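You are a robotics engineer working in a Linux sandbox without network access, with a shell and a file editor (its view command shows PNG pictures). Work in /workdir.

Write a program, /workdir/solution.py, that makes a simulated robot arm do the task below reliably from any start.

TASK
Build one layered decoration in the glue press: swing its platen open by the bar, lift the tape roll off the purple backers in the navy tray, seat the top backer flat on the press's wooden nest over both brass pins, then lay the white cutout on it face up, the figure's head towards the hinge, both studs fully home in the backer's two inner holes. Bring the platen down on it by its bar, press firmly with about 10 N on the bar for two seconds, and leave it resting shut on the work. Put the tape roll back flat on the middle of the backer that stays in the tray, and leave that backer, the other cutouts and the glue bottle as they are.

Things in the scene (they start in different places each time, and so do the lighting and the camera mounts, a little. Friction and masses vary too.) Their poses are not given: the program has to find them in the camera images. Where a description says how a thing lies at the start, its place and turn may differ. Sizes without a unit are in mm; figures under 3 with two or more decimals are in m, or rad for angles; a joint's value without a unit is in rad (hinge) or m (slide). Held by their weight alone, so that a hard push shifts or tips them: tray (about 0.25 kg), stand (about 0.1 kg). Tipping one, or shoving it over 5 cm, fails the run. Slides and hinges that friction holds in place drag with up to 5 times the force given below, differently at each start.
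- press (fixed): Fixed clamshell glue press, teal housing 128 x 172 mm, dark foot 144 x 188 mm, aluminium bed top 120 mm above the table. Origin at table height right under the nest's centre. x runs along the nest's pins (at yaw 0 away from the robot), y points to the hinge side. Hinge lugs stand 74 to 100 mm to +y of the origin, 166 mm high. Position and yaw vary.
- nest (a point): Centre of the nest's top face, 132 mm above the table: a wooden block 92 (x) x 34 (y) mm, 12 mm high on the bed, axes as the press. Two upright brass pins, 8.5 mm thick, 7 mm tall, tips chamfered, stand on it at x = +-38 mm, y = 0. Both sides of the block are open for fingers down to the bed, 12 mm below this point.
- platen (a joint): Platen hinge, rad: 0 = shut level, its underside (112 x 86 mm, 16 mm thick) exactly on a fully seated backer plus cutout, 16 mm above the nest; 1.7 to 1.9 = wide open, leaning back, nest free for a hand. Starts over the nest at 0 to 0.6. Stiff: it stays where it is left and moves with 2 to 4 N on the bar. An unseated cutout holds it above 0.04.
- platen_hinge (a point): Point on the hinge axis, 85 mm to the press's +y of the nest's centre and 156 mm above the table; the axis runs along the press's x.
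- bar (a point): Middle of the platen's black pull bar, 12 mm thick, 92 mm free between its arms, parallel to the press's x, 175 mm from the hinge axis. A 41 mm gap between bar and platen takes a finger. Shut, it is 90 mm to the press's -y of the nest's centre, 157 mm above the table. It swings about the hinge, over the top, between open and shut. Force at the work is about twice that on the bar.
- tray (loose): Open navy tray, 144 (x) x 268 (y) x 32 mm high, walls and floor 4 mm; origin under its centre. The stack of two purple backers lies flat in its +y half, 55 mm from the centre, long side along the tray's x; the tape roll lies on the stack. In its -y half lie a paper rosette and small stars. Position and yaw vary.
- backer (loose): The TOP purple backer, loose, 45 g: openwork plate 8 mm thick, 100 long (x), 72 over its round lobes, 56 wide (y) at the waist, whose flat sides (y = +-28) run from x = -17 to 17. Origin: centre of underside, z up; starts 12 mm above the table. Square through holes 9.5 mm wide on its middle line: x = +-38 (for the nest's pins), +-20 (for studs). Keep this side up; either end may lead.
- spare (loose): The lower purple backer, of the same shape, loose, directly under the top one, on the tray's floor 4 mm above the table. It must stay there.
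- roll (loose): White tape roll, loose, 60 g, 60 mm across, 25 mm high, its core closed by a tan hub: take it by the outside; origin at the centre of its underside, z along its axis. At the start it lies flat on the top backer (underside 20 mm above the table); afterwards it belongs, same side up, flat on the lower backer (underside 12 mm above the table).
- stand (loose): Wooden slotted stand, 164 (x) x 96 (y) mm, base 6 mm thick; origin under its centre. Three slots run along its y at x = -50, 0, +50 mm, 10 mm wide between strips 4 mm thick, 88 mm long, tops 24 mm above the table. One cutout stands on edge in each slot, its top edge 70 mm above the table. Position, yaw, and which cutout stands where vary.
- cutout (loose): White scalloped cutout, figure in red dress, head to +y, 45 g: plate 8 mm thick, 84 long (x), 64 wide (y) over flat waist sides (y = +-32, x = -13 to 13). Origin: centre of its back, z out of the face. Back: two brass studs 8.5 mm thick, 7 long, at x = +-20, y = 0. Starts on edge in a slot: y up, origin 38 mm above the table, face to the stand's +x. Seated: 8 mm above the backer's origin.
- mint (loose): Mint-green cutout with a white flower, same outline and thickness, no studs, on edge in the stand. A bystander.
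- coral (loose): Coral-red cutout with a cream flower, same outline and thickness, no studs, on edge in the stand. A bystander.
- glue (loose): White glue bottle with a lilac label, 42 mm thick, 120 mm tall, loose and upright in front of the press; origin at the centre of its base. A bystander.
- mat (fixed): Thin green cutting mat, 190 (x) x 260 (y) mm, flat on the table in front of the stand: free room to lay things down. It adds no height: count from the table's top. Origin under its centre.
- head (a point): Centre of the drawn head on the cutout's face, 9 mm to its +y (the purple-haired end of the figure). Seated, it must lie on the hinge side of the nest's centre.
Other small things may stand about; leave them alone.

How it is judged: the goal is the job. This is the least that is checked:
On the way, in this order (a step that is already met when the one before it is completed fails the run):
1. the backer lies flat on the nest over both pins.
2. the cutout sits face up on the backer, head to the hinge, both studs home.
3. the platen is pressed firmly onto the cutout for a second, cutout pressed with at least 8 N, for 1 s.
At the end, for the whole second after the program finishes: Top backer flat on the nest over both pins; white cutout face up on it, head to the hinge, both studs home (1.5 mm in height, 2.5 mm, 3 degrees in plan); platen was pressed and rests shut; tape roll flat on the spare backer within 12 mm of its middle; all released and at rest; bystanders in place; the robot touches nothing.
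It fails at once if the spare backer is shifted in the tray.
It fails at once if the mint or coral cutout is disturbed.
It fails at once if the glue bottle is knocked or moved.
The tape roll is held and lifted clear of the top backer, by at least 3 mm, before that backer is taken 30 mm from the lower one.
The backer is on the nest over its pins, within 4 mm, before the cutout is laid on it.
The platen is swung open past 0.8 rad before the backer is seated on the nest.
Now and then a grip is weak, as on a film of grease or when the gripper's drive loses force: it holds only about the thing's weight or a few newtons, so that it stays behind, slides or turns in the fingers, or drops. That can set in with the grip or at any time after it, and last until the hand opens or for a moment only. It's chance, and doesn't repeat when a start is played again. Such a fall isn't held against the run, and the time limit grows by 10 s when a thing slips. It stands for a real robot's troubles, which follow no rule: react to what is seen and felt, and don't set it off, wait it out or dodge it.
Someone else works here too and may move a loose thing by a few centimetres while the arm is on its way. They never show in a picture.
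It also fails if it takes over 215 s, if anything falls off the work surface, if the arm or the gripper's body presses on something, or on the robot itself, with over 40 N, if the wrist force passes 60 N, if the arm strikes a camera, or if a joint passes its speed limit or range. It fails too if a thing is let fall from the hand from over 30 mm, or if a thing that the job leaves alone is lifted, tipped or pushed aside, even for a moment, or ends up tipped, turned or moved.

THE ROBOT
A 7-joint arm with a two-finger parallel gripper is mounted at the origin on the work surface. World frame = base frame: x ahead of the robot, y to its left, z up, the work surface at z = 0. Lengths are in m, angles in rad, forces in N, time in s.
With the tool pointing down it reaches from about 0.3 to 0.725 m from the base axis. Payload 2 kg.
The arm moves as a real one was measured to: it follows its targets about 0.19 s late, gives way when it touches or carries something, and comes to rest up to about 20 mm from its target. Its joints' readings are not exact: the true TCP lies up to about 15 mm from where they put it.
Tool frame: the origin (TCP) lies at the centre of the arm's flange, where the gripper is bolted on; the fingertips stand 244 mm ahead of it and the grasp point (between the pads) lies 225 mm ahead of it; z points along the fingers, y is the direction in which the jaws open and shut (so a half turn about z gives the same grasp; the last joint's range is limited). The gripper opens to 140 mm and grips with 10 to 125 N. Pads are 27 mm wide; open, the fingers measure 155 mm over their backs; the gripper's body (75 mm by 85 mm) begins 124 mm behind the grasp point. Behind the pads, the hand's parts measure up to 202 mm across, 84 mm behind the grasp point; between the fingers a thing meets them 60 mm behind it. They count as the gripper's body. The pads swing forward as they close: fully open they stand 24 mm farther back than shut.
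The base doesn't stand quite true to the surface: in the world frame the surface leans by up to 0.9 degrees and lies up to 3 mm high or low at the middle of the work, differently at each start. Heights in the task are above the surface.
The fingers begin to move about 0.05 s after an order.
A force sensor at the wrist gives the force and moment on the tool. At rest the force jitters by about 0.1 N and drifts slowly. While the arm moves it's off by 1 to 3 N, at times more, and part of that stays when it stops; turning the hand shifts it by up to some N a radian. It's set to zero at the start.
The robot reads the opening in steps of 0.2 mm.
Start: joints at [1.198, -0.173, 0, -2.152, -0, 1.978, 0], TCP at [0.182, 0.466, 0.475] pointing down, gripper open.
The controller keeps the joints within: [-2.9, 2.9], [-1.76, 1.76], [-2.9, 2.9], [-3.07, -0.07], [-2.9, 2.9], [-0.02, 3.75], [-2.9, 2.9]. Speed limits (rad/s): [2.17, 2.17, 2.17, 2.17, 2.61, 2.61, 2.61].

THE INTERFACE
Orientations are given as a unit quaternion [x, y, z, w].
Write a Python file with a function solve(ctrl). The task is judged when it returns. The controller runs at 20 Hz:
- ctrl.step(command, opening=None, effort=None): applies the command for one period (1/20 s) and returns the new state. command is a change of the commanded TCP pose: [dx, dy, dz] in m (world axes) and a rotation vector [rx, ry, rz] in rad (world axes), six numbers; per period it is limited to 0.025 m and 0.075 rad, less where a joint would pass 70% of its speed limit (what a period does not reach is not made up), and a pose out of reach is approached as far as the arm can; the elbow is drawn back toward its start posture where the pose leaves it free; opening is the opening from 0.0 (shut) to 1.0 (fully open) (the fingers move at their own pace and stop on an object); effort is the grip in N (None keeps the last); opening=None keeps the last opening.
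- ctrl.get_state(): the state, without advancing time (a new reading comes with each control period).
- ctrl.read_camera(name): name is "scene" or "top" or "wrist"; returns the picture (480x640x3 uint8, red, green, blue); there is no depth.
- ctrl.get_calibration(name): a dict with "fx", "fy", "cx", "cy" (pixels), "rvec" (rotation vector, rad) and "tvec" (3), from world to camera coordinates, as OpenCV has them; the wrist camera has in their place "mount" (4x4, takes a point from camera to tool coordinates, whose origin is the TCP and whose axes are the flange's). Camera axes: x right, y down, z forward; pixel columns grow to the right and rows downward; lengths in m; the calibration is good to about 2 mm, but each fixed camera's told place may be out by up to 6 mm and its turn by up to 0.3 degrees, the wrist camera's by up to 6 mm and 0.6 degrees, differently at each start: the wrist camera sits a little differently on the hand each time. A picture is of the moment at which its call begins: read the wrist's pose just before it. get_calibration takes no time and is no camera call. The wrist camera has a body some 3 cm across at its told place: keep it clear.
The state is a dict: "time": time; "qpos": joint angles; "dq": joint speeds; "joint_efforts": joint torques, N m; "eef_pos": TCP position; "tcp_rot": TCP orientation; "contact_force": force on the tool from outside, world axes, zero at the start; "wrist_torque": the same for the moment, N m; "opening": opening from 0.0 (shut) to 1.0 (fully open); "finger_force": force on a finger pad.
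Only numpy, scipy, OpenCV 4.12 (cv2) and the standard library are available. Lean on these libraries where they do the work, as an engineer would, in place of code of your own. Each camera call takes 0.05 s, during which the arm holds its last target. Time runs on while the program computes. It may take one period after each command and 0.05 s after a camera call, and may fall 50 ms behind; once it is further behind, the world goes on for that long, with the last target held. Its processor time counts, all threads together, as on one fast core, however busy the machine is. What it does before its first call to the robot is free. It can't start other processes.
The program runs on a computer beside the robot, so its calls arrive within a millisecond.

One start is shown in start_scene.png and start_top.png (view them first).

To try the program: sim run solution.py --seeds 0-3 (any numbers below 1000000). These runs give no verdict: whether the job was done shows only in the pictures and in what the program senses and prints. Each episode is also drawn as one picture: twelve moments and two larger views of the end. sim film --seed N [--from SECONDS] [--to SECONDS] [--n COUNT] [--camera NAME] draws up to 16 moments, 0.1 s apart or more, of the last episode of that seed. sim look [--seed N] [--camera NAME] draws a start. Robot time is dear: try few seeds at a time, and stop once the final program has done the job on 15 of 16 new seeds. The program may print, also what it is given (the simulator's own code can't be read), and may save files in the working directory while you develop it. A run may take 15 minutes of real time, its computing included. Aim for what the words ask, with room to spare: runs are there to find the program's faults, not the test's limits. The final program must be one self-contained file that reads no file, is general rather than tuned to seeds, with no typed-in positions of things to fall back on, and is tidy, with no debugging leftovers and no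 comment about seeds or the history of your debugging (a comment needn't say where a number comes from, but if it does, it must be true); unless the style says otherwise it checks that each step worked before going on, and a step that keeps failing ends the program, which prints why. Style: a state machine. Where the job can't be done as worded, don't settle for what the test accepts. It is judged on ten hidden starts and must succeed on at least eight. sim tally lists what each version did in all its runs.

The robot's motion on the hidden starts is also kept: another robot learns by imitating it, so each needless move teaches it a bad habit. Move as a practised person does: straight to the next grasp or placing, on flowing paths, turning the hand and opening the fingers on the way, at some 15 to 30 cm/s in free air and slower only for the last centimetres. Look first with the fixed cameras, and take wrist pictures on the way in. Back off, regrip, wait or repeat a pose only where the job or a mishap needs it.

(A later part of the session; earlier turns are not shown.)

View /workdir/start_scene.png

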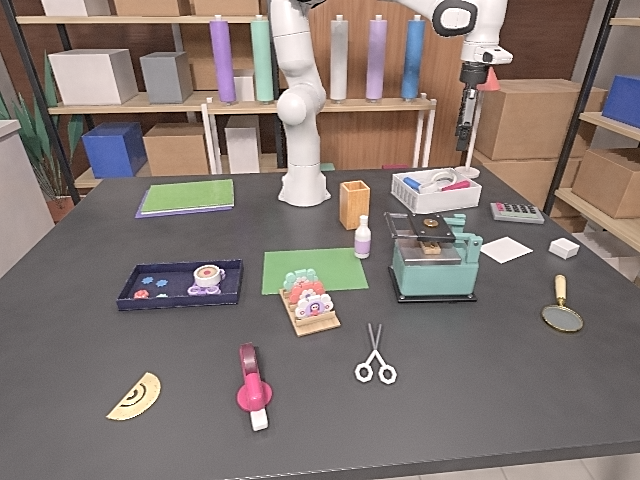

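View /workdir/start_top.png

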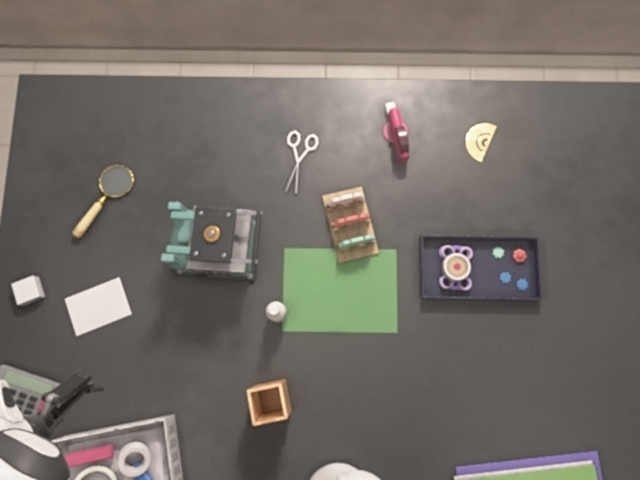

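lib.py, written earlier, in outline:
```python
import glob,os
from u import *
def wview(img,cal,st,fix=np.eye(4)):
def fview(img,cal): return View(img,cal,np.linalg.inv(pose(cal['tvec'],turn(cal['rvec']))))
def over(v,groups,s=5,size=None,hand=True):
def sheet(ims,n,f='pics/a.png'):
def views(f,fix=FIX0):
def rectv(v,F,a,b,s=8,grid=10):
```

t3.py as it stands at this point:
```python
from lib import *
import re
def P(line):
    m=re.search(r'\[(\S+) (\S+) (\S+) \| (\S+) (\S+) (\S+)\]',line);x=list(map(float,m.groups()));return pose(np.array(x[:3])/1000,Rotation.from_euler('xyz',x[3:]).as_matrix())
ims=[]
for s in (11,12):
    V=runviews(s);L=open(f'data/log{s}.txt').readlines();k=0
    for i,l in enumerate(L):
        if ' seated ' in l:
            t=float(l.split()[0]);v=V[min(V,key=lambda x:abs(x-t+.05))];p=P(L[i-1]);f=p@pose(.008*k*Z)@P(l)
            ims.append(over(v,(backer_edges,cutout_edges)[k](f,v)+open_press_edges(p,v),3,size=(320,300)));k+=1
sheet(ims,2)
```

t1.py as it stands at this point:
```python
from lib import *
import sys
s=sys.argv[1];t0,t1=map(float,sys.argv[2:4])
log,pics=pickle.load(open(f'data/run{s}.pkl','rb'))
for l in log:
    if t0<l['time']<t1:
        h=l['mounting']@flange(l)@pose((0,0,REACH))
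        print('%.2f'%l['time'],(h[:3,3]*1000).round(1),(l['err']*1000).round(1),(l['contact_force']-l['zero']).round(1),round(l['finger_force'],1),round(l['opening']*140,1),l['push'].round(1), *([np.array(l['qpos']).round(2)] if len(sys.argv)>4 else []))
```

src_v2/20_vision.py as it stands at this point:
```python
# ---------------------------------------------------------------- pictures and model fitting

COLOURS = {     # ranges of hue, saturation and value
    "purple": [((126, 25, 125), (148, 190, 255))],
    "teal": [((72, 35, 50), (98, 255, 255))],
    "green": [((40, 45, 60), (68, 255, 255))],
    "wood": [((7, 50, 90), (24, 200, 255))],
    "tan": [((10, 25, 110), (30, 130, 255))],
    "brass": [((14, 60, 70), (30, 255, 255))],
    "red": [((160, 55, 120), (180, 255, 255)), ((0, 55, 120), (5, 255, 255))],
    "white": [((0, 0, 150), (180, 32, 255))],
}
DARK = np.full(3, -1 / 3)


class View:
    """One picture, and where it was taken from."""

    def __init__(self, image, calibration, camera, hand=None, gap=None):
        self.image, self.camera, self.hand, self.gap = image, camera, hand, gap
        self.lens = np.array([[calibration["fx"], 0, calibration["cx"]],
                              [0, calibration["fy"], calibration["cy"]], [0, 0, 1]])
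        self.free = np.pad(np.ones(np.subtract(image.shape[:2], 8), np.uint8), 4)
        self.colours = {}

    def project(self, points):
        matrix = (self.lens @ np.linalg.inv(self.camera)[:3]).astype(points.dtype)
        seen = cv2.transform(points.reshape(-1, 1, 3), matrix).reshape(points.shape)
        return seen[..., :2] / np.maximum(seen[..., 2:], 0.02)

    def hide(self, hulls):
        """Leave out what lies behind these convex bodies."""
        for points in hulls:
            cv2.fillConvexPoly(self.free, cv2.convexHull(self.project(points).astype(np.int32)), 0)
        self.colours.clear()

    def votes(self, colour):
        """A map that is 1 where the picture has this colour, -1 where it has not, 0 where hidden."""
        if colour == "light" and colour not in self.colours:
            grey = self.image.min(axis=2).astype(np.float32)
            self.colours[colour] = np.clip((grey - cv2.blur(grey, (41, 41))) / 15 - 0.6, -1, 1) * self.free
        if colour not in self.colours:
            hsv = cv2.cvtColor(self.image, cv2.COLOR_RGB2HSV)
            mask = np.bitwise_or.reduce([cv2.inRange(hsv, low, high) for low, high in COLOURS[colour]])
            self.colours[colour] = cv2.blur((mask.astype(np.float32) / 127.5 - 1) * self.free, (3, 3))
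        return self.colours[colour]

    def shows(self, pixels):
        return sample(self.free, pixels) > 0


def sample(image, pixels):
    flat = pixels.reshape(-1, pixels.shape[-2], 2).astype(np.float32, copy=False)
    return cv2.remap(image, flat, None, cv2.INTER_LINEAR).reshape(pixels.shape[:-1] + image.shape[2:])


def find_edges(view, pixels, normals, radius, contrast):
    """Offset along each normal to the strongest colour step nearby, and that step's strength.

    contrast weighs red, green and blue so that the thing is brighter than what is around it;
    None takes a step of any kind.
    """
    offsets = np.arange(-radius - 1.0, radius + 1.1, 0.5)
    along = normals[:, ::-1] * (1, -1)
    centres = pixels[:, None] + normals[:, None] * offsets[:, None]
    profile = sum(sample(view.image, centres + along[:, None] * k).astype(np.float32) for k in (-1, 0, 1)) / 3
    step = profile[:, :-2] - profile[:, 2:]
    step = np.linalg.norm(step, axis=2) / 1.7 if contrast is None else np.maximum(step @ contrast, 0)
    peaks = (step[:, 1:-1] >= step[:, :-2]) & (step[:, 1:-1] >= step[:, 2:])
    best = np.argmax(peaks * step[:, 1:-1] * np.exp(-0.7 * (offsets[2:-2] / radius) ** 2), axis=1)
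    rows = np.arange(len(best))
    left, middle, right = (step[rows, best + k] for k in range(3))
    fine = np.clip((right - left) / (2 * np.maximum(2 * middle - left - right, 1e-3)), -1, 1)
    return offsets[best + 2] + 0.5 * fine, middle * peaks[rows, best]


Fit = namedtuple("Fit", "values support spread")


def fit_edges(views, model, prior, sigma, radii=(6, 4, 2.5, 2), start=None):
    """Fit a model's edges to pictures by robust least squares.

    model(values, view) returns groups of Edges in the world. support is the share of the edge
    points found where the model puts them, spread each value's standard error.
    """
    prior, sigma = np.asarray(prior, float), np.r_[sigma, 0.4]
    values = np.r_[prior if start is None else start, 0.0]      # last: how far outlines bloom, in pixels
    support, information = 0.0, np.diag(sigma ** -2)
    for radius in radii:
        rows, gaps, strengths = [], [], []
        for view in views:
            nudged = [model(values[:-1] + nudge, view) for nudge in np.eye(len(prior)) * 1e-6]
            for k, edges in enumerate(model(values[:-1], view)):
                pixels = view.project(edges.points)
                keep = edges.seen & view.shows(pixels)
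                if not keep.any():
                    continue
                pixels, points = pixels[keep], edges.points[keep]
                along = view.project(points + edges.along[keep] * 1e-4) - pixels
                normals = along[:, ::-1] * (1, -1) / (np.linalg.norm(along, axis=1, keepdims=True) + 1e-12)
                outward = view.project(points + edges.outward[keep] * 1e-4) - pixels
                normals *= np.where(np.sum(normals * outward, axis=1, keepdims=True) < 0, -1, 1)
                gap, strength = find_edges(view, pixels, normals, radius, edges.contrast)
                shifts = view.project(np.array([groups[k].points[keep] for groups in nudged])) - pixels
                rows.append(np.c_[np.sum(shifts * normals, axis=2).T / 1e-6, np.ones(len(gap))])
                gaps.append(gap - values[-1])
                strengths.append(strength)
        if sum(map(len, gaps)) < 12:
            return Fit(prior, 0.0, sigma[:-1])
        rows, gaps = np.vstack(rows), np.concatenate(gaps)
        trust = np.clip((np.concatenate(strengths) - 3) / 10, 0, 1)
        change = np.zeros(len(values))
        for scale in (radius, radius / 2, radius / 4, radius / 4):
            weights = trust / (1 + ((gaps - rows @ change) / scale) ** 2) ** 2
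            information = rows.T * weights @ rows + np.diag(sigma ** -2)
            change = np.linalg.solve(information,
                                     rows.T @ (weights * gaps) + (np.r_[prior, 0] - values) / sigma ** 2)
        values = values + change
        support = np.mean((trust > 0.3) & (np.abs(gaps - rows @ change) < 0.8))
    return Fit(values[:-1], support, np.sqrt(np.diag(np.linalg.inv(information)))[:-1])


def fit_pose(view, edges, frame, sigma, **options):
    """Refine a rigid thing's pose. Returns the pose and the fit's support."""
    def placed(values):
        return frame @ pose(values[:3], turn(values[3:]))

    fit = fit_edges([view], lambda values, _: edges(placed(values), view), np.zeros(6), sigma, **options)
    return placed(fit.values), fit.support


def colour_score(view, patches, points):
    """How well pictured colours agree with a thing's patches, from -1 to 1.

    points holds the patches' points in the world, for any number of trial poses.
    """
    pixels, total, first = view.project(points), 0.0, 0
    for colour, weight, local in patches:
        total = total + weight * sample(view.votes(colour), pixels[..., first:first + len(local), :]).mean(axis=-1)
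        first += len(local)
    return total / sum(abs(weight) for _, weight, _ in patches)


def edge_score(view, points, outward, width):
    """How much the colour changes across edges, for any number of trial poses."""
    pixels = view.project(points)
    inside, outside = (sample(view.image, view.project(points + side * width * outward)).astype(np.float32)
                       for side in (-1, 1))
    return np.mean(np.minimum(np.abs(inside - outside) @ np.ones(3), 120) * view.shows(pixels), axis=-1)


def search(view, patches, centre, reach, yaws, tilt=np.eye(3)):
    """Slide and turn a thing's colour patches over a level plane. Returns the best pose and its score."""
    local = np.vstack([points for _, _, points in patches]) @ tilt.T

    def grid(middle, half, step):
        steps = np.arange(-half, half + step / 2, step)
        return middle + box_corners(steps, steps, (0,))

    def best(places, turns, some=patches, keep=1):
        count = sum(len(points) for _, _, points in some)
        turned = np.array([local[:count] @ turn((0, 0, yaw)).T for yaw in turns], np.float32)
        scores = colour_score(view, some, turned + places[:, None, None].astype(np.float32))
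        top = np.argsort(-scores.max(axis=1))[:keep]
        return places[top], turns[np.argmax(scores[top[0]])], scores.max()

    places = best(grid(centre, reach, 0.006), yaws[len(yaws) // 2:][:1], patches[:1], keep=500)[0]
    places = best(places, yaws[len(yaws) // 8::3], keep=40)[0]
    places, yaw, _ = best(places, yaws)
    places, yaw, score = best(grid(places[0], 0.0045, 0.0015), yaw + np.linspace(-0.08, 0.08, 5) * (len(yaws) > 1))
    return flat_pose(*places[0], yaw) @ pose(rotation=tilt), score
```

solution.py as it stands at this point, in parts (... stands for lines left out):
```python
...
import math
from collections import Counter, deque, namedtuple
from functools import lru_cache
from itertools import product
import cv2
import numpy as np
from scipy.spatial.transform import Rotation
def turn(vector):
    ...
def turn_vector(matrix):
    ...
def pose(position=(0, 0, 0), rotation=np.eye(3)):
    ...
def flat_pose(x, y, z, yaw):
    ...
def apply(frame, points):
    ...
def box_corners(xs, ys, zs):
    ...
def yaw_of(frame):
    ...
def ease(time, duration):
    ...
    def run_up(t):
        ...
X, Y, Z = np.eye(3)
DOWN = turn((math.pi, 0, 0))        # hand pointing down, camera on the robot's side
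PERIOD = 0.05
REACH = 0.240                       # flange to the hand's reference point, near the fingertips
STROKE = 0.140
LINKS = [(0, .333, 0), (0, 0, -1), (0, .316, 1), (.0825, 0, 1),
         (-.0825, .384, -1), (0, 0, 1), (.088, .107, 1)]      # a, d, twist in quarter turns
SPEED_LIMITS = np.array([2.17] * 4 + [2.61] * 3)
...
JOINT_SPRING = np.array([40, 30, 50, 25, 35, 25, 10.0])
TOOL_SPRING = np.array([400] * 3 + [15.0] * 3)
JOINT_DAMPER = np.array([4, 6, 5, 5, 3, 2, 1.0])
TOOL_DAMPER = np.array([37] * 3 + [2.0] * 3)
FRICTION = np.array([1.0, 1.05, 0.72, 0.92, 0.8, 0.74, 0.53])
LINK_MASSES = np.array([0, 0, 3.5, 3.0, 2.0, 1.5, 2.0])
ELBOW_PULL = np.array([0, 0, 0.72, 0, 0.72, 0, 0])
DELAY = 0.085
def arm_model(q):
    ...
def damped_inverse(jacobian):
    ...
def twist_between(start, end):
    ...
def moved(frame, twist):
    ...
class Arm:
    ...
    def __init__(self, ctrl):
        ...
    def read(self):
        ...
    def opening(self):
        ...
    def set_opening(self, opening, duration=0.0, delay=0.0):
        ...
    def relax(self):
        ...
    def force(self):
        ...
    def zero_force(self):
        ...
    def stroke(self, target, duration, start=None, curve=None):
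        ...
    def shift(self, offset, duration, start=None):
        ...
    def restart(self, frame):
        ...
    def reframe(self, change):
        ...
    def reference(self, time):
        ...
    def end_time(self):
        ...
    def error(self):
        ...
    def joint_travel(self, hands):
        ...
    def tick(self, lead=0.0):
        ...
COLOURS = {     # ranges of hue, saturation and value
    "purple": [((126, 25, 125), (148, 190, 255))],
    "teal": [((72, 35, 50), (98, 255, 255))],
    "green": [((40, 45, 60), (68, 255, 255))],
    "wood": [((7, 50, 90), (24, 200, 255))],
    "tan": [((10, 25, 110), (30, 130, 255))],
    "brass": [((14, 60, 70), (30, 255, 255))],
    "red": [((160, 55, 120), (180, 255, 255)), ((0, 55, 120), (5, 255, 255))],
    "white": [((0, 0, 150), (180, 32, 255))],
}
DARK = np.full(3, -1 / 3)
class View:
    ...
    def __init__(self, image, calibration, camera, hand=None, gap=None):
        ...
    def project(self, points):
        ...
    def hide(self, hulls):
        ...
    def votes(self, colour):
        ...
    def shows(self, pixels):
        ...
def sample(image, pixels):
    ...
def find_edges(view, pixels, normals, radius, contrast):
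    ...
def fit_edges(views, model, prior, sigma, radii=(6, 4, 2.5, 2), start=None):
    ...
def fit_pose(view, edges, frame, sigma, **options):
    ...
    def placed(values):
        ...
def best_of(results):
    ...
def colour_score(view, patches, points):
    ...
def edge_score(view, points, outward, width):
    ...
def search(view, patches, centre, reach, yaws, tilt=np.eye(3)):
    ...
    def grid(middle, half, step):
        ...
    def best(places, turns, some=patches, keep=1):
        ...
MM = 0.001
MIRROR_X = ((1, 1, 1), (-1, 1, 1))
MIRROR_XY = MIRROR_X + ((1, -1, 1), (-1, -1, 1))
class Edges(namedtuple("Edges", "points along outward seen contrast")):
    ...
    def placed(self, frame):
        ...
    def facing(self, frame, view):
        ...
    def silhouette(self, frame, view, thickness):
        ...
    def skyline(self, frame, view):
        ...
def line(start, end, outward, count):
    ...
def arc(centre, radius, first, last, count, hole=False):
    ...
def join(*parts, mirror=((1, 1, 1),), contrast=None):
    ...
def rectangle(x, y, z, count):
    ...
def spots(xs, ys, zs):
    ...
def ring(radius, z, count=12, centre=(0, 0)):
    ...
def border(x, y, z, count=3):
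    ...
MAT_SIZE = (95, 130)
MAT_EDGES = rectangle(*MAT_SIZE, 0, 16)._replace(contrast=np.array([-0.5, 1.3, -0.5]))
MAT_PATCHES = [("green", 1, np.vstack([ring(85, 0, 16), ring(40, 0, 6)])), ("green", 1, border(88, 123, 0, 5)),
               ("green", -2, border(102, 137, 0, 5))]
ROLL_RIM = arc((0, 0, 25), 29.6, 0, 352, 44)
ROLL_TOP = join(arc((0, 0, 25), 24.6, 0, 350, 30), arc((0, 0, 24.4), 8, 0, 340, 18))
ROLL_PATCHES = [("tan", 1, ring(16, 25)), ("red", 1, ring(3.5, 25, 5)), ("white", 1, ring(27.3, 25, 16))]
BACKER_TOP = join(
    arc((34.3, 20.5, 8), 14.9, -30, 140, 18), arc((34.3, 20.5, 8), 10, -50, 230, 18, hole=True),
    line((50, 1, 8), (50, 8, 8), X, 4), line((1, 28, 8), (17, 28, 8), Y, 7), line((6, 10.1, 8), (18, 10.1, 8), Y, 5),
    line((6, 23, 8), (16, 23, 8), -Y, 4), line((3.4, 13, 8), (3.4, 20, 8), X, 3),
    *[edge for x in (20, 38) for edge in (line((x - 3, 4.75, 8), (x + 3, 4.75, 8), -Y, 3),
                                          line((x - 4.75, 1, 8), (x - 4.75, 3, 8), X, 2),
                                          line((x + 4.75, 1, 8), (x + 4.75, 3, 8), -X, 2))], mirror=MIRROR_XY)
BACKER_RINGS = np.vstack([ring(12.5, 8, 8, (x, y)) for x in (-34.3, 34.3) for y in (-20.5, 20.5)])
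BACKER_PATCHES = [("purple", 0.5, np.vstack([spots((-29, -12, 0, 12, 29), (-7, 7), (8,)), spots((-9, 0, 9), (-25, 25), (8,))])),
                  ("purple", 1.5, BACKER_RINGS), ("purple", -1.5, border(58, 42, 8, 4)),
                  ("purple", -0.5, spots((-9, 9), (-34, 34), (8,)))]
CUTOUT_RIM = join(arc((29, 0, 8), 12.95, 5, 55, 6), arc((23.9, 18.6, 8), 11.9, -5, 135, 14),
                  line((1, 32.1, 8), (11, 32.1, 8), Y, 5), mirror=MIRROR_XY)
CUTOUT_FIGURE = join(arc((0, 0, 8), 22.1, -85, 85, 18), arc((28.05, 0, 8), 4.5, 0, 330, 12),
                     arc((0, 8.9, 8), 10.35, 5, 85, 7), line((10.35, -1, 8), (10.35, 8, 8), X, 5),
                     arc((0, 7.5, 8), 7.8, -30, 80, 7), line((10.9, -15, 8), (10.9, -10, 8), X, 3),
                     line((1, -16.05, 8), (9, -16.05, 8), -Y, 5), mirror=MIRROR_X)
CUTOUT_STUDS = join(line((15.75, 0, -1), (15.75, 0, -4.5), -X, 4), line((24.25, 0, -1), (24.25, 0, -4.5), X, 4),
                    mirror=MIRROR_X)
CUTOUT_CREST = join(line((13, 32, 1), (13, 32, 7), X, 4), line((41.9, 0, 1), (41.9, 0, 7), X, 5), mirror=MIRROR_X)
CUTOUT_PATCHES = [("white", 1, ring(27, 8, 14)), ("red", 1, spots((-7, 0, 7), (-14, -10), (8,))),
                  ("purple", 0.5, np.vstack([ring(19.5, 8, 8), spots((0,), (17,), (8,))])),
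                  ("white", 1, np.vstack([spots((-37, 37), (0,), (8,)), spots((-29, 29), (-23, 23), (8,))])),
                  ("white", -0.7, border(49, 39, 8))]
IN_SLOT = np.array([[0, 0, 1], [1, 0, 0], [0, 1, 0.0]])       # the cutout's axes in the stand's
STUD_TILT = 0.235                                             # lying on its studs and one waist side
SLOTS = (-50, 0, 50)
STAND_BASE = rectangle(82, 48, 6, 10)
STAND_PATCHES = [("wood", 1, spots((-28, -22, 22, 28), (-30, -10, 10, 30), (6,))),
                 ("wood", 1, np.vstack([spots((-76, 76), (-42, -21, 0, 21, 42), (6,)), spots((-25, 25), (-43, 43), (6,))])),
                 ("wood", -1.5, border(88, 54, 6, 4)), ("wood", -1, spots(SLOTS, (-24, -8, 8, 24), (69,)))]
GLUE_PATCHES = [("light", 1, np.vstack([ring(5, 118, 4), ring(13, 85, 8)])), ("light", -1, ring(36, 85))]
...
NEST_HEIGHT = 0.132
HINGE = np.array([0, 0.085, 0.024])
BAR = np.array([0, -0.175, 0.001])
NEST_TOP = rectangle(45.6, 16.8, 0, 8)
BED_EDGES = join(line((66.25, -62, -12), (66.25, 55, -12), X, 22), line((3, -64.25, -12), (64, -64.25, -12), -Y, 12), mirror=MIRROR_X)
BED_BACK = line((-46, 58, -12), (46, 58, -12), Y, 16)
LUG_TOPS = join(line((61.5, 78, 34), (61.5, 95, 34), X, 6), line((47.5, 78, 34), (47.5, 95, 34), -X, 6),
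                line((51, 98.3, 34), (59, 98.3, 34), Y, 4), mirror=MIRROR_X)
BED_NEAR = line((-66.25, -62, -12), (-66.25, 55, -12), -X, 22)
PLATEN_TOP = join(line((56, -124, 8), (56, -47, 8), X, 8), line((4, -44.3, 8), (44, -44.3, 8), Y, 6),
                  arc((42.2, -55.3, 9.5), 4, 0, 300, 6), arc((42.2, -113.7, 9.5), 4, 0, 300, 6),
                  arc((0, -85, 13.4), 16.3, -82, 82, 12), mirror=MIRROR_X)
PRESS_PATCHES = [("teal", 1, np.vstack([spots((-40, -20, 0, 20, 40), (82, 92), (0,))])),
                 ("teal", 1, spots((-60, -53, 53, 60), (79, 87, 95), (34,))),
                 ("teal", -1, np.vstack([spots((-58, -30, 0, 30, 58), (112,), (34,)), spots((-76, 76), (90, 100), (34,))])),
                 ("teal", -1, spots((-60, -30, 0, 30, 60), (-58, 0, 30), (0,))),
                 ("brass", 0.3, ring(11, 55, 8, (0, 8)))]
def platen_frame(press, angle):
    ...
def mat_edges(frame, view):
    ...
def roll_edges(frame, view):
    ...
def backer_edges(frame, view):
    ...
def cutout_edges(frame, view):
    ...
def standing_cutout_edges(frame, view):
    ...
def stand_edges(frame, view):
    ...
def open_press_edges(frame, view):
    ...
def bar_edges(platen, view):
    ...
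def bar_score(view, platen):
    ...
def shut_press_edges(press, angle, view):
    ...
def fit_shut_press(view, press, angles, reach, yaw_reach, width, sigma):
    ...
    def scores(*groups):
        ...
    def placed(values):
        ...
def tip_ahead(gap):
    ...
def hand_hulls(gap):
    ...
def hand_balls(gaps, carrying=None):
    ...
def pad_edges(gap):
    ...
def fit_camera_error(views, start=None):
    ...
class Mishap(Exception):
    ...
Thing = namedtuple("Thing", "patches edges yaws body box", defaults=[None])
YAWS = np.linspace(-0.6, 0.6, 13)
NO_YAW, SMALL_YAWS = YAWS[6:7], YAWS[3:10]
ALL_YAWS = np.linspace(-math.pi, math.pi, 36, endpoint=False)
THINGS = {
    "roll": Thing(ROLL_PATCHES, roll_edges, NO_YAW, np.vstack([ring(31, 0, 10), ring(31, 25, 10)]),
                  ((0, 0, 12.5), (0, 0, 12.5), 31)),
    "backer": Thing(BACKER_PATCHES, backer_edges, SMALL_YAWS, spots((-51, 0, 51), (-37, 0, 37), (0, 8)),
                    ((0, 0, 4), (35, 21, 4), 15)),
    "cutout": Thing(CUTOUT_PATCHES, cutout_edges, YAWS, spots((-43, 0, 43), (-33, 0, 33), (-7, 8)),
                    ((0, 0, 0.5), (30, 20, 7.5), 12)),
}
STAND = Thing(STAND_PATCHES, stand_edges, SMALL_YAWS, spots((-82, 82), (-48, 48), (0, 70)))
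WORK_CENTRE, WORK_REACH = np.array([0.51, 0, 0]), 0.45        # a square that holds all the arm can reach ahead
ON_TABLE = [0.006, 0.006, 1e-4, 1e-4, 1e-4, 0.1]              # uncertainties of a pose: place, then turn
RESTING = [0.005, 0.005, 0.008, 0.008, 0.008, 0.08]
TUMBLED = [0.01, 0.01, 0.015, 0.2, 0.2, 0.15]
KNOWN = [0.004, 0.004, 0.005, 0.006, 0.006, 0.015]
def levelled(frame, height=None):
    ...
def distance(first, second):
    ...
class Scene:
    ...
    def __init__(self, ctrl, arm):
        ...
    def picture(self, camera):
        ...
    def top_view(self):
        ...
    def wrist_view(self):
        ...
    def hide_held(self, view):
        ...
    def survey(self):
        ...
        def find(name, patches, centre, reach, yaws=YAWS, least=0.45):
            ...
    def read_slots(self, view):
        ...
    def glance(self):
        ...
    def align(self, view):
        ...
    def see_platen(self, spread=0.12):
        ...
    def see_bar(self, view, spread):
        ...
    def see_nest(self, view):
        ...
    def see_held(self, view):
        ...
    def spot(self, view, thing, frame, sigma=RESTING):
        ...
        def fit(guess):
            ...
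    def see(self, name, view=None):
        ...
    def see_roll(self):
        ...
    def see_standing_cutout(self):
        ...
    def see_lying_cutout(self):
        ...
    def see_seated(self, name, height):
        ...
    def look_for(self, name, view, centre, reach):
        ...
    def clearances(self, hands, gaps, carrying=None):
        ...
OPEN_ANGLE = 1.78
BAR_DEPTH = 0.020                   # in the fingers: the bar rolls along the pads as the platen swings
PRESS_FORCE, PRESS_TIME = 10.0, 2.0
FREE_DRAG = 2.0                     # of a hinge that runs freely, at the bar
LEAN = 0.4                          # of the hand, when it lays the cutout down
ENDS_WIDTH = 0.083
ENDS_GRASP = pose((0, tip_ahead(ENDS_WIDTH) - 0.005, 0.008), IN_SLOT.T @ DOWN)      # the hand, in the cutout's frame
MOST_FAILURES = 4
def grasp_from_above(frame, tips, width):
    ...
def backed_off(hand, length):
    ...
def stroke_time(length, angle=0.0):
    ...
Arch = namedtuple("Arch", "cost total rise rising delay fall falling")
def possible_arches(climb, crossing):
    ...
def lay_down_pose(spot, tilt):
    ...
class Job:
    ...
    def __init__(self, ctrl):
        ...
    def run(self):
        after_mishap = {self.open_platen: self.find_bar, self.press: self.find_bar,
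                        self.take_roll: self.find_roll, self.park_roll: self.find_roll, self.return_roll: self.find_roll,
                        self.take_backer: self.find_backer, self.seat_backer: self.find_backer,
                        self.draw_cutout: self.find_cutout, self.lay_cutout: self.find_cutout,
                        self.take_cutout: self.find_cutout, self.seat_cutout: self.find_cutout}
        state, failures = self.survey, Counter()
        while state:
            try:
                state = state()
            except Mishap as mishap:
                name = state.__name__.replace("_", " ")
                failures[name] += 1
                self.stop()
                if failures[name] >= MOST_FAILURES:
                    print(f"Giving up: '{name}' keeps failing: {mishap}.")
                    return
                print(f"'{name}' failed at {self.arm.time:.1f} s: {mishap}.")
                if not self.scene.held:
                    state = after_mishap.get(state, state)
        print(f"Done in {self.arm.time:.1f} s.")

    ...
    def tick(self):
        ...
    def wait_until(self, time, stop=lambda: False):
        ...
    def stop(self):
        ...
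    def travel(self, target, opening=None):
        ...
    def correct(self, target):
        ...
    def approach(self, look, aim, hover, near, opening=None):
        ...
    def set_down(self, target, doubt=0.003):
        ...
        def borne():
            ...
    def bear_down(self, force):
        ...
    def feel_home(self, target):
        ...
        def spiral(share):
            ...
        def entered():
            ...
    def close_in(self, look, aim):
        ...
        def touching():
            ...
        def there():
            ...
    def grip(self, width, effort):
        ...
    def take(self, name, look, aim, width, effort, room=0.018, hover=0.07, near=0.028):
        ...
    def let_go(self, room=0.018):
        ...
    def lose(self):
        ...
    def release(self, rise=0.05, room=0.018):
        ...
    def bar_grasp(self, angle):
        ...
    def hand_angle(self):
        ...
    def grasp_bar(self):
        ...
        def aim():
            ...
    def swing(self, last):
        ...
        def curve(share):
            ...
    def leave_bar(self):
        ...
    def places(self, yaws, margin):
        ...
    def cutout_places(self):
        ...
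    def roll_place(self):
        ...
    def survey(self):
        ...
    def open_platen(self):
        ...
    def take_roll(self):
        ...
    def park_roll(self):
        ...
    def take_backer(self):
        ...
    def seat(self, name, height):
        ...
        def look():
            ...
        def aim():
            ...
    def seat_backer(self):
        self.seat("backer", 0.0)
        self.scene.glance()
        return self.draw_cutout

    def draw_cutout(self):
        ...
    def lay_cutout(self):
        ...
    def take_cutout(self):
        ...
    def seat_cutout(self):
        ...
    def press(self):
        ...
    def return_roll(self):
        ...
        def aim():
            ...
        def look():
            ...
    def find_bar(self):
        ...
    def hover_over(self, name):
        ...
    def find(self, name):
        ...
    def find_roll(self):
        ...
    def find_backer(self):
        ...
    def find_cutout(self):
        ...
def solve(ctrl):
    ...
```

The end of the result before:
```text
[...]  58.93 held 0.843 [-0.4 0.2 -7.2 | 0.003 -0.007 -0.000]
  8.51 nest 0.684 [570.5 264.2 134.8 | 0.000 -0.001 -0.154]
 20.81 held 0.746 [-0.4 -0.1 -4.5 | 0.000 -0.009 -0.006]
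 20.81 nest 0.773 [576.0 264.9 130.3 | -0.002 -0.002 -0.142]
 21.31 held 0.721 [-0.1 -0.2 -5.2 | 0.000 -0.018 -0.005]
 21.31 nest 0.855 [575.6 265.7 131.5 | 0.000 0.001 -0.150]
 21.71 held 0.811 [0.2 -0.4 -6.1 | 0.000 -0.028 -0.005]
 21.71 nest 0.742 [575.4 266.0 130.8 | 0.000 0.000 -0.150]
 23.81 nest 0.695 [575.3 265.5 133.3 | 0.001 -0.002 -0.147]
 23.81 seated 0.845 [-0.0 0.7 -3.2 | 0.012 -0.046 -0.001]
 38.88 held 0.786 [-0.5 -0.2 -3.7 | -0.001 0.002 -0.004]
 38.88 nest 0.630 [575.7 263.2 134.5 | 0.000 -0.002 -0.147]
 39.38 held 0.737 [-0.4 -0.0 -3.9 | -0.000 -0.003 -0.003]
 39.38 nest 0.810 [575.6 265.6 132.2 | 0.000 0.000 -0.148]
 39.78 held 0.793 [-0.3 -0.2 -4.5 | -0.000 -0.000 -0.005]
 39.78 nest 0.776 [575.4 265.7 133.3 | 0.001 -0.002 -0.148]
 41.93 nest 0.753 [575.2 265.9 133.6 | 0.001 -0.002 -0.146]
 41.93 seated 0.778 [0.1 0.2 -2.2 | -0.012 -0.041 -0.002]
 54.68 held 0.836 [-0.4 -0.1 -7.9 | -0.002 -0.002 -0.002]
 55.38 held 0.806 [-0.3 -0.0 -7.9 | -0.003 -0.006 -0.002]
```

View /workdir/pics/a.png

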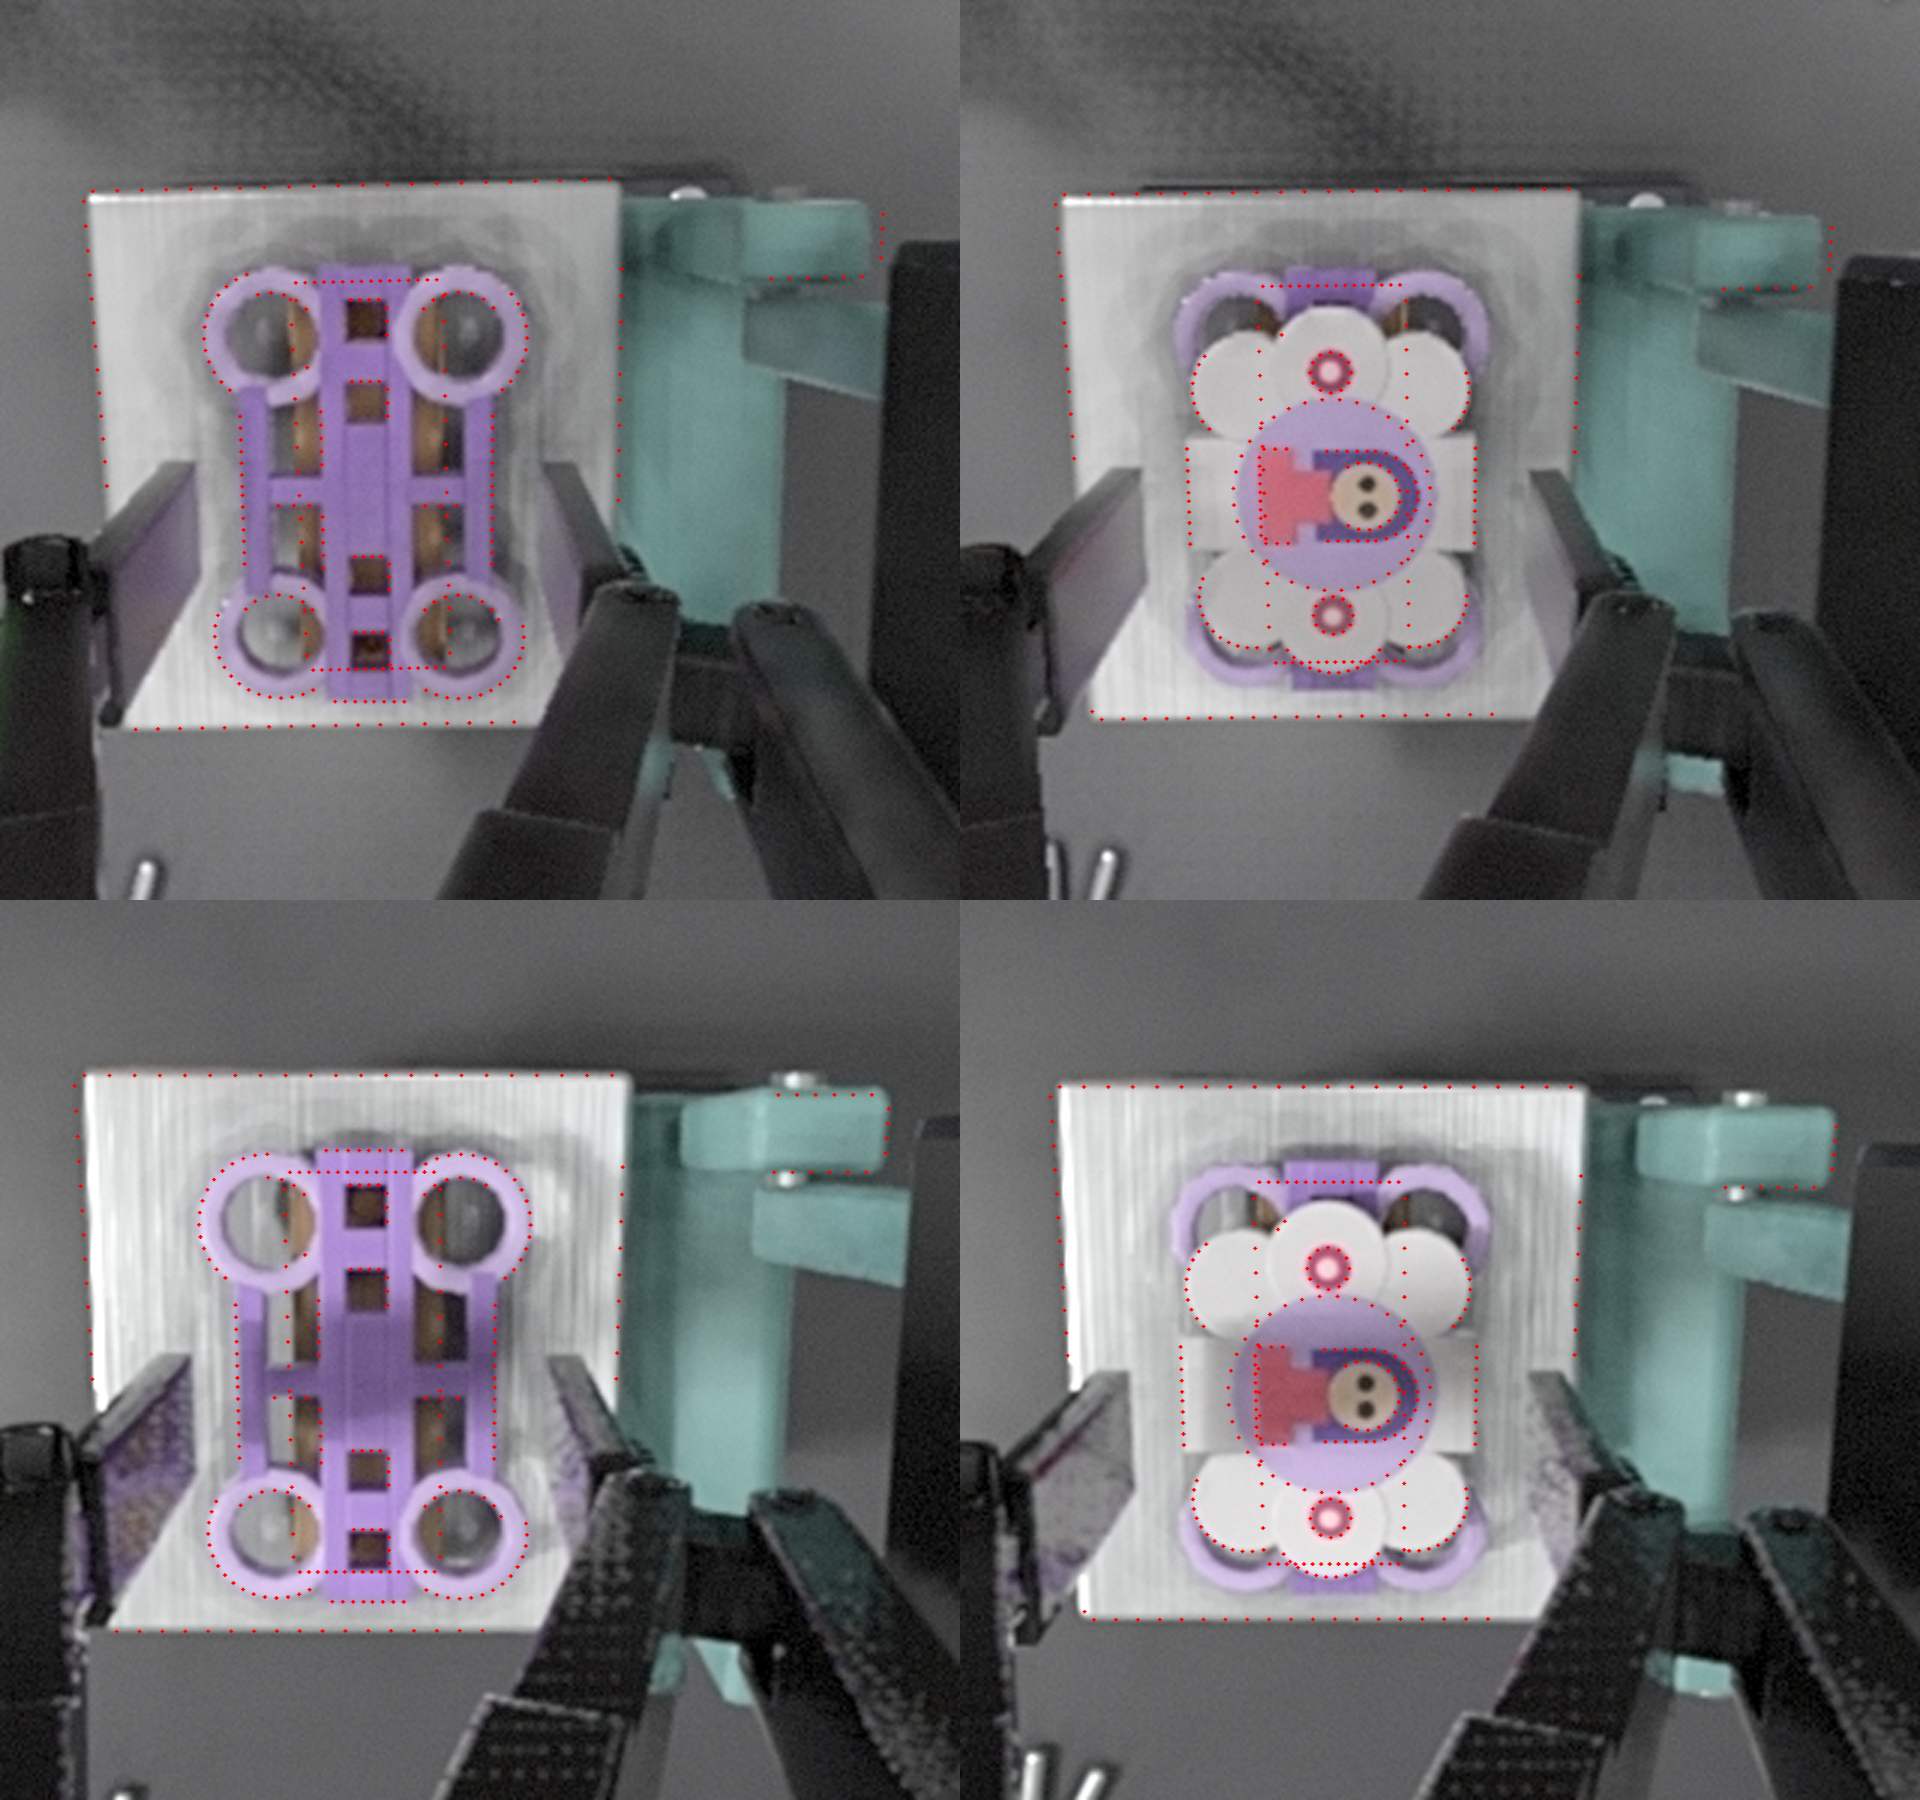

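```bash
cd /workdir && cat > t4.py <<'E'
from lib import *
import re
def P(line):
    m=re.search(r'\[(\S+) (\S+) (\S+) \| (\S+) (\S+) (\S+)\]',line);x=list(map(float,m.groups()));return pose(np.array(x[:3])/1000,Rotation.from_euler('xyz',x[3:]).as_matrix())
D=[]
for s in range(6,14):
    V=runviews(s);L=open(f'data/log{s}.txt').readlines();held=None;k=0;on=[]
    for i,l in enumerate(L):
        if ' held ' in l: held=P(l)
        if ' nest ' in l:
            t=float(l.split()[0]);v=V[min(V,key=lambda x:abs(x-t+.05))];p=P(l);kind='seat' if ' seated ' in L[i+1] else 'held' if ' held ' in L[i-1] else 'open'
            k=int(any('draw_cutout' in x for x in L[:i]));nm=('backer','cutout')[k]
            v2=View(v.image,dict(fx=v.lens[0,0],fy=v.lens[1,1],cx=v.lens[0,2],cy=v.lens[1,2]),v.camera,v.hand,v.gap);v2.free=v.free.copy()
            obj=v.hand@pose(rotation=DOWN)@held if kind=='held' else p@pose(.008*k*Z)@P(L[i+1]) if kind=='seat' else None
            if obj is not None: v.hide([apply(obj,THINGS[nm].body)])
            if k: v.hide([apply(p,THINGS['backer'].body)])
            D.append((s,t,kind,nm,v,v2,p,obj))
if __name__=='__main__':
  G=dict(near=line((-66.25,-62,-12),(-66.25,55,-12),-X,22),far=line((66.25,-62,-12),(66.25,55,-12),X,22),front=line((-64,-64.25,-12),(64,-64.25,-12),-Y,22),back=BED_BACK)
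  ims=[]
  for s,t,kind,nm,v,v2,p,obj in D:
    if kind=='seat' and nm=='backer':
        row=[]
        for k,e in G.items():
            e=e.placed(p);keep=v.shows(v.project(e.points));o=np.arange(-5,5.01,.25)*1e-3
            pr=sample(v.image,v.project(e.points[keep][:,None]+e.outward[keep][:,None]*o[:,None])).astype(float).mean((0,2))
            im=np.full((130,330,3),255,'u1');cv2.line(im,(160,0),(160,130),(0,0,255));cv2.polylines(im,[np.c_[np.arange(41)*8,128-pr/2].astype('i4')],False,(0,0,0),1,16);cv2.putText(im,f'{s} {k}',(240,15),0,.5,(0,0,0));im[-1]=im[:,-1]=0;ims.append(im)
  sheet(ims,4)
E
python3 t4.py
```

View /workdir/pics/a.png

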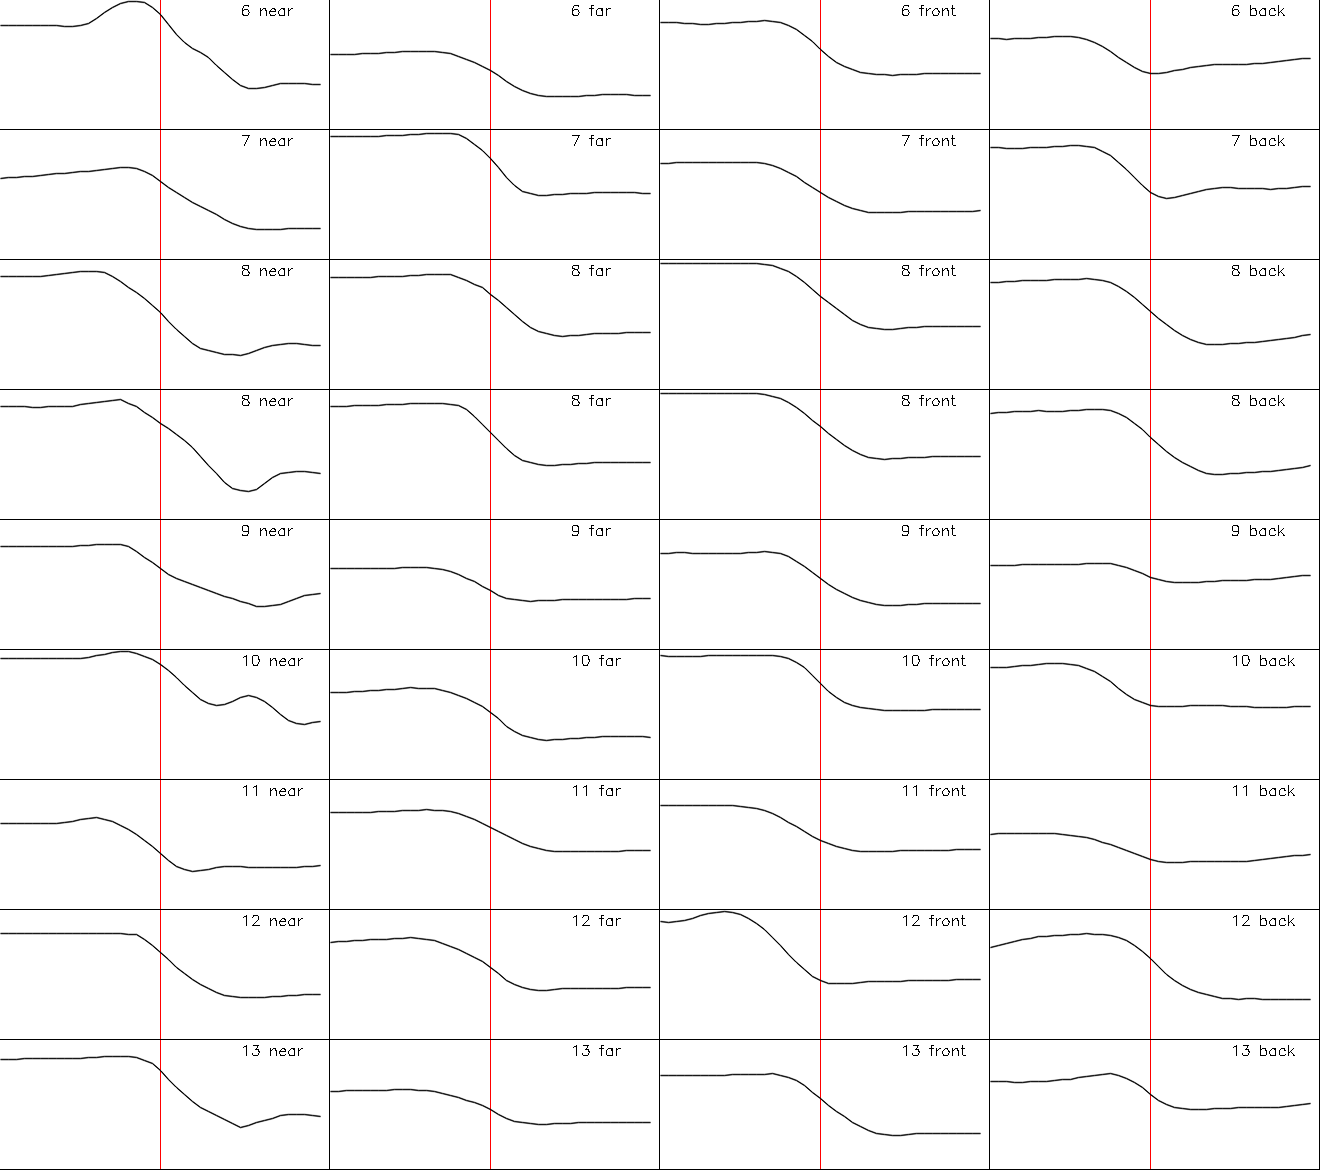

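```bash
cd /workdir && cat > t5.py <<'E'
exec(open('t4.py').read().split("if __name__")[0])
T={}
for s in range(6,14):
    log,_=pickle.load(open(f'data/run{s}.pkl','rb'));L=open(f'data/log{s}.txt').readlines()
    i=[i for i,l in enumerate(L) if ' home ' in l][0];t=float(L[i].split()[0]);l=min(log,key=lambda l:abs(l['time']-t));h=l['mounting']@flange(l)@pose((0,0,REACH))
    held=P([l for l in L[:i] if ' held ' in l][0]);held[2,3]=-.0044;T[s]=h@pose(rotation=DOWN)@held
B=np.full(3,1/3)
near=line((-66.25,-62,-12),(-66.25,55,-12),-X,22);far=line((66.25,-62,-12),(66.25,55,-12),X,22);front=line((-64,-64.25,-12),(64,-64.25,-12),-Y,24)
def model(parts,lug=True,nest=True,c=None):
    return lambda f,v:[p._replace(contrast=c).placed(f) for p in parts]+[LUG_TOPS.skyline(f,v)]*lug+[NEST_TOP.placed(f)]*nest
src=open('src/20_vision.py').read()
for name,m,bl in (('base',open_press_edges,.4),('bloom',open_press_edges,.05),('contrast',model([near,far,front,BED_BACK],c=B),.05),('nolug',model([near,far,front,BED_BACK],lug=False,c=B),.05),('nonest',model([near,far,front,BED_BACK],nest=False,c=B),.05),('bedonly',model([near,far,front,BED_BACK],False,False,c=B),.05),('nonear',model([far,front,BED_BACK],c=B),.05)):
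    exec(src.replace('np.r_[sigma, 0.4]',f'np.r_[sigma, {bl}]'))
    R={}
    for s,t,kind,nm,v,v2,p,obj in D:
        f,sup=fit_pose(v,m,levelled(p)@pose((.0005,.0005,0)),KNOWN,radii=(8,5,2.5,2));e=np.linalg.inv(levelled(T[s]))@f
        R.setdefault(s,[]).append(np.r_[e[:3,3]*1000,yaw_of(e)*38,sup])
    A=np.array([r[:5]+r[-4:] for r in R.values()]);print(name)
    print(' z mean',A[:,:,2].mean(0).round(1),'sd',A[:,:,2].std(0).round(1));print(' x mean',A[:,:,0].mean(0).round(1),'sd',A[:,:,0].std(0).round(1));print(' y mean',A[:,:,1].mean(0).round(1),'sd',A[:,:,1].std(0).round(1),'yaw sd',A[:,:,3].std(0).round(1),'sup',A[:,:,4].mean().round(2),A[:,:,4].min().round(2))
    if name in('base','bloom'): print(A[:,:,2].round(1))
E
python3 t5.py
```

```text
base
 z mean [ 2.7 -0.7 -1.  -1.3  1.1  1.4 -0.8 -0.4  1.1] sd [2.6 2.4 1.5 1.3 1.7 2.6 1.4 1.8 1.9]
 x mean [-2.2  1.2  0.6  0.5  0.5  1.4  0.4  0.6  0.6] sd [1.1 0.7 0.5 0.4 0.6 0.7 0.7 0.5 0.5]
 y mean [-2.2 -1.3 -0.4 -0.3 -0.1 -1.7 -0.4 -0.1 -0.1] sd [0.8 0.7 0.4 0.2 0.6 1.  0.4 0.5 0.5] yaw sd [0.3 0.4 0.2 0.1 0.3 0.3 0.3 0.2 0.4] sup 0.76 0.5
[[ 0.8 -4.1 -2.1 -1.9 -0.4 -2.9 -2.4 -0.7  0.1]
 [ 2.  -2.9 -2.  -2.1  0.8  1.4 -1.5  0.4  1. ]
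 [ 2.3  1.1 -1.3 -0.6  1.6 -0.6 -0.9 -1.   0.1]
 [ 1.8 -0.2 -0.2 -0.8  0.7  1.  -0.5 -1.   0. ]
 [ 1.9 -0.2 -1.7 -1.8  0.6  3.  -0.5  0.6  0.4]
 [ 6.2  3.9  0.5 -0.1  3.7  5.9  0.3 -1.3  4.5]
 [ 7.4 -0.2  1.6  0.7  3.5  3.8  2.   3.4  3.7]
 [-1.  -2.6 -3.1 -3.7 -1.6 -0.7 -2.8 -3.4 -1.3]]
bloom
 z mean [ 3.1 -0.5 -0.9 -1.1  1.1  1.6 -0.7 -0.2  1.2] sd [2.3 2.4 1.3 1.3 1.6 2.8 1.4 1.9 1.8]
 x mean [-2.3  1.1  0.6  0.4  0.4  1.3  0.4  0.5  0.6] sd [1.1 0.8 0.5 0.5 0.5 0.7 0.7 0.5 0.5]
 y mean [-2.2 -1.3 -0.4 -0.3 -0.  -1.8 -0.4 -0.1 -0.1] sd [0.8 0.8 0.3 0.2 0.5 1.  0.4 0.5 0.5] yaw sd [0.3 0.4 0.2 0.2 0.4 0.3 0.3 0.2 0.4] sup 0.75 0.51
[[ 2.3 -1.4 -2.5 -2.9 -0.2 -3.3 -2.8 -0.5  0.5]
 [ 1.4 -3.1 -1.8 -1.8  1.2  1.7 -1.4  0.5  1.2]
 [ 2.7  1.9 -0.1  0.1  2.1  0.3 -0.7 -0.9  0.4]
 [ 3.  -0.3 -0.5 -0.8 -0.1  1.  -0.6 -1.9  0.1]
 [ 1.9  0.  -1.8 -1.8  0.6  3.4 -0.7  0.7  0.4]
 [ 5.6  3.5 -0.3  0.1  3.3  5.9 -0.3 -1.   4.3]
 [ 7.9  0.   1.8  0.9  3.5  4.6  2.4  4.   3.9]
 [ 0.1 -4.4 -1.9 -2.5 -1.3 -0.5 -1.7 -2.3 -1.3]]
contrast
 z mean [ 3.1 -0.5 -0.9 -1.1  1.1  1.5 -0.7 -0.2  1.2] sd [2.3 2.3 1.3 1.3 1.6 2.7 1.4 1.8 1.8]
 x mean [-2.3  1.1  0.6  0.4  0.4  1.3  0.4  0.5  0.6] sd [1.1 0.8 0.5 0.5 0.6 0.7 0.7 0.5 0.5]
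 y mean [-2.2 -1.3 -0.4 -0.3 -0.  -1.8 -0.4 -0.1 -0.1] sd [0.8 0.8 0.3 0.2 0.5 1.  0.4 0.5 0.5] yaw sd [0.3 0.4 0.2 0.2 0.4 0.3 0.3 0.2 0.4] sup 0.74 0.52
nolug
 z mean [ 3.2 -1.1 -1.1 -1.2  1.3  1.6 -0.8  0.1  1.5] sd [2.3 3.7 1.5 1.5 1.7 2.8 1.6 1.9 1.9]
 x mean [-2.3  1.2  0.6  0.4  0.4  1.2  0.3  0.5  0.4] sd [1.1 0.8 0.6 0.6 0.6 0.8 0.7 0.5 0.6]
 y mean [-2.2 -1.1 -0.4 -0.2 -0.  -1.7 -0.4  0.1  0.1] sd [0.8 0.5 0.3 0.2 0.5 1.  0.3 0.4 0.6] yaw sd [0.3 0.3 0.2 0.2 0.3 0.3 0.2 0.2 0.3] sup 0.78 0.56
nonest
 z mean [ 3.2  0.5 -0.9 -1.1  1.1  1.5 -0.7 -0.2  1.2] sd [2.1 1.6 1.3 1.3 1.6 2.7 1.4 1.8 1.8]
 x mean [-2.2  1.2  0.6  0.4  0.4  1.3  0.4  0.5  0.6] sd [1.2 0.8 0.5 0.5 0.6 0.7 0.7 0.5 0.5]
 y mean [-2.1 -1.7 -0.4 -0.3 -0.  -1.8 -0.4 -0.1 -0.1] sd [0.9 1.2 0.3 0.2 0.5 1.  0.4 0.5 0.5] yaw sd [0.3 0.3 0.2 0.2 0.4 0.3 0.3 0.2 0.4] sup 0.74 0.52
bedonly
 z mean [ 3.1 -0.8 -1.1 -1.2  1.3  1.6 -0.8  0.1  1.5] sd [2.1 3.6 1.5 1.5 1.7 2.8 1.6 1.9 1.9]
 x mean [-2.2  1.3  0.6  0.4  0.4  1.2  0.3  0.5  0.4] sd [1.2 0.8 0.6 0.6 0.6 0.8 0.7 0.5 0.6]
 y mean [-2.1 -1.2 -0.4 -0.2 -0.  -1.7 -0.4  0.1  0.1] sd [0.9 0.4 0.3 0.2 0.5 1.  0.3 0.4 0.6] yaw sd [0.3 0.2 0.2 0.2 0.3 0.3 0.2 0.2 0.3] sup 0.78 0.6
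nonear
 z mean [ 2.7 -0.1 -0.8 -1.1 -0.   1.1 -0.4 -0.7 -0.1] sd [2.2 2.  1.2 1.1 1.9 2.4 1.2 1.1 1.4]
 x mean [-2.1  0.9  0.7  1.1  1.1  1.8  0.8  1.1  1.4] sd [1.3 0.7 1.3 1.3 1.1 1.1 1.3 1.1 1.1]
 y mean [-2.2 -1.4 -0.5 -0.3 -0.2 -1.6 -0.5 -0.1 -0.2] sd [0.8 0.9 0.3 0.3 0.5 1.1 0.3 0.5 0.5] yaw sd [0.3 0.4 0.2 0.2 0.3 0.4 0.3 0.3 0.3] sup 0.75 0.45
```

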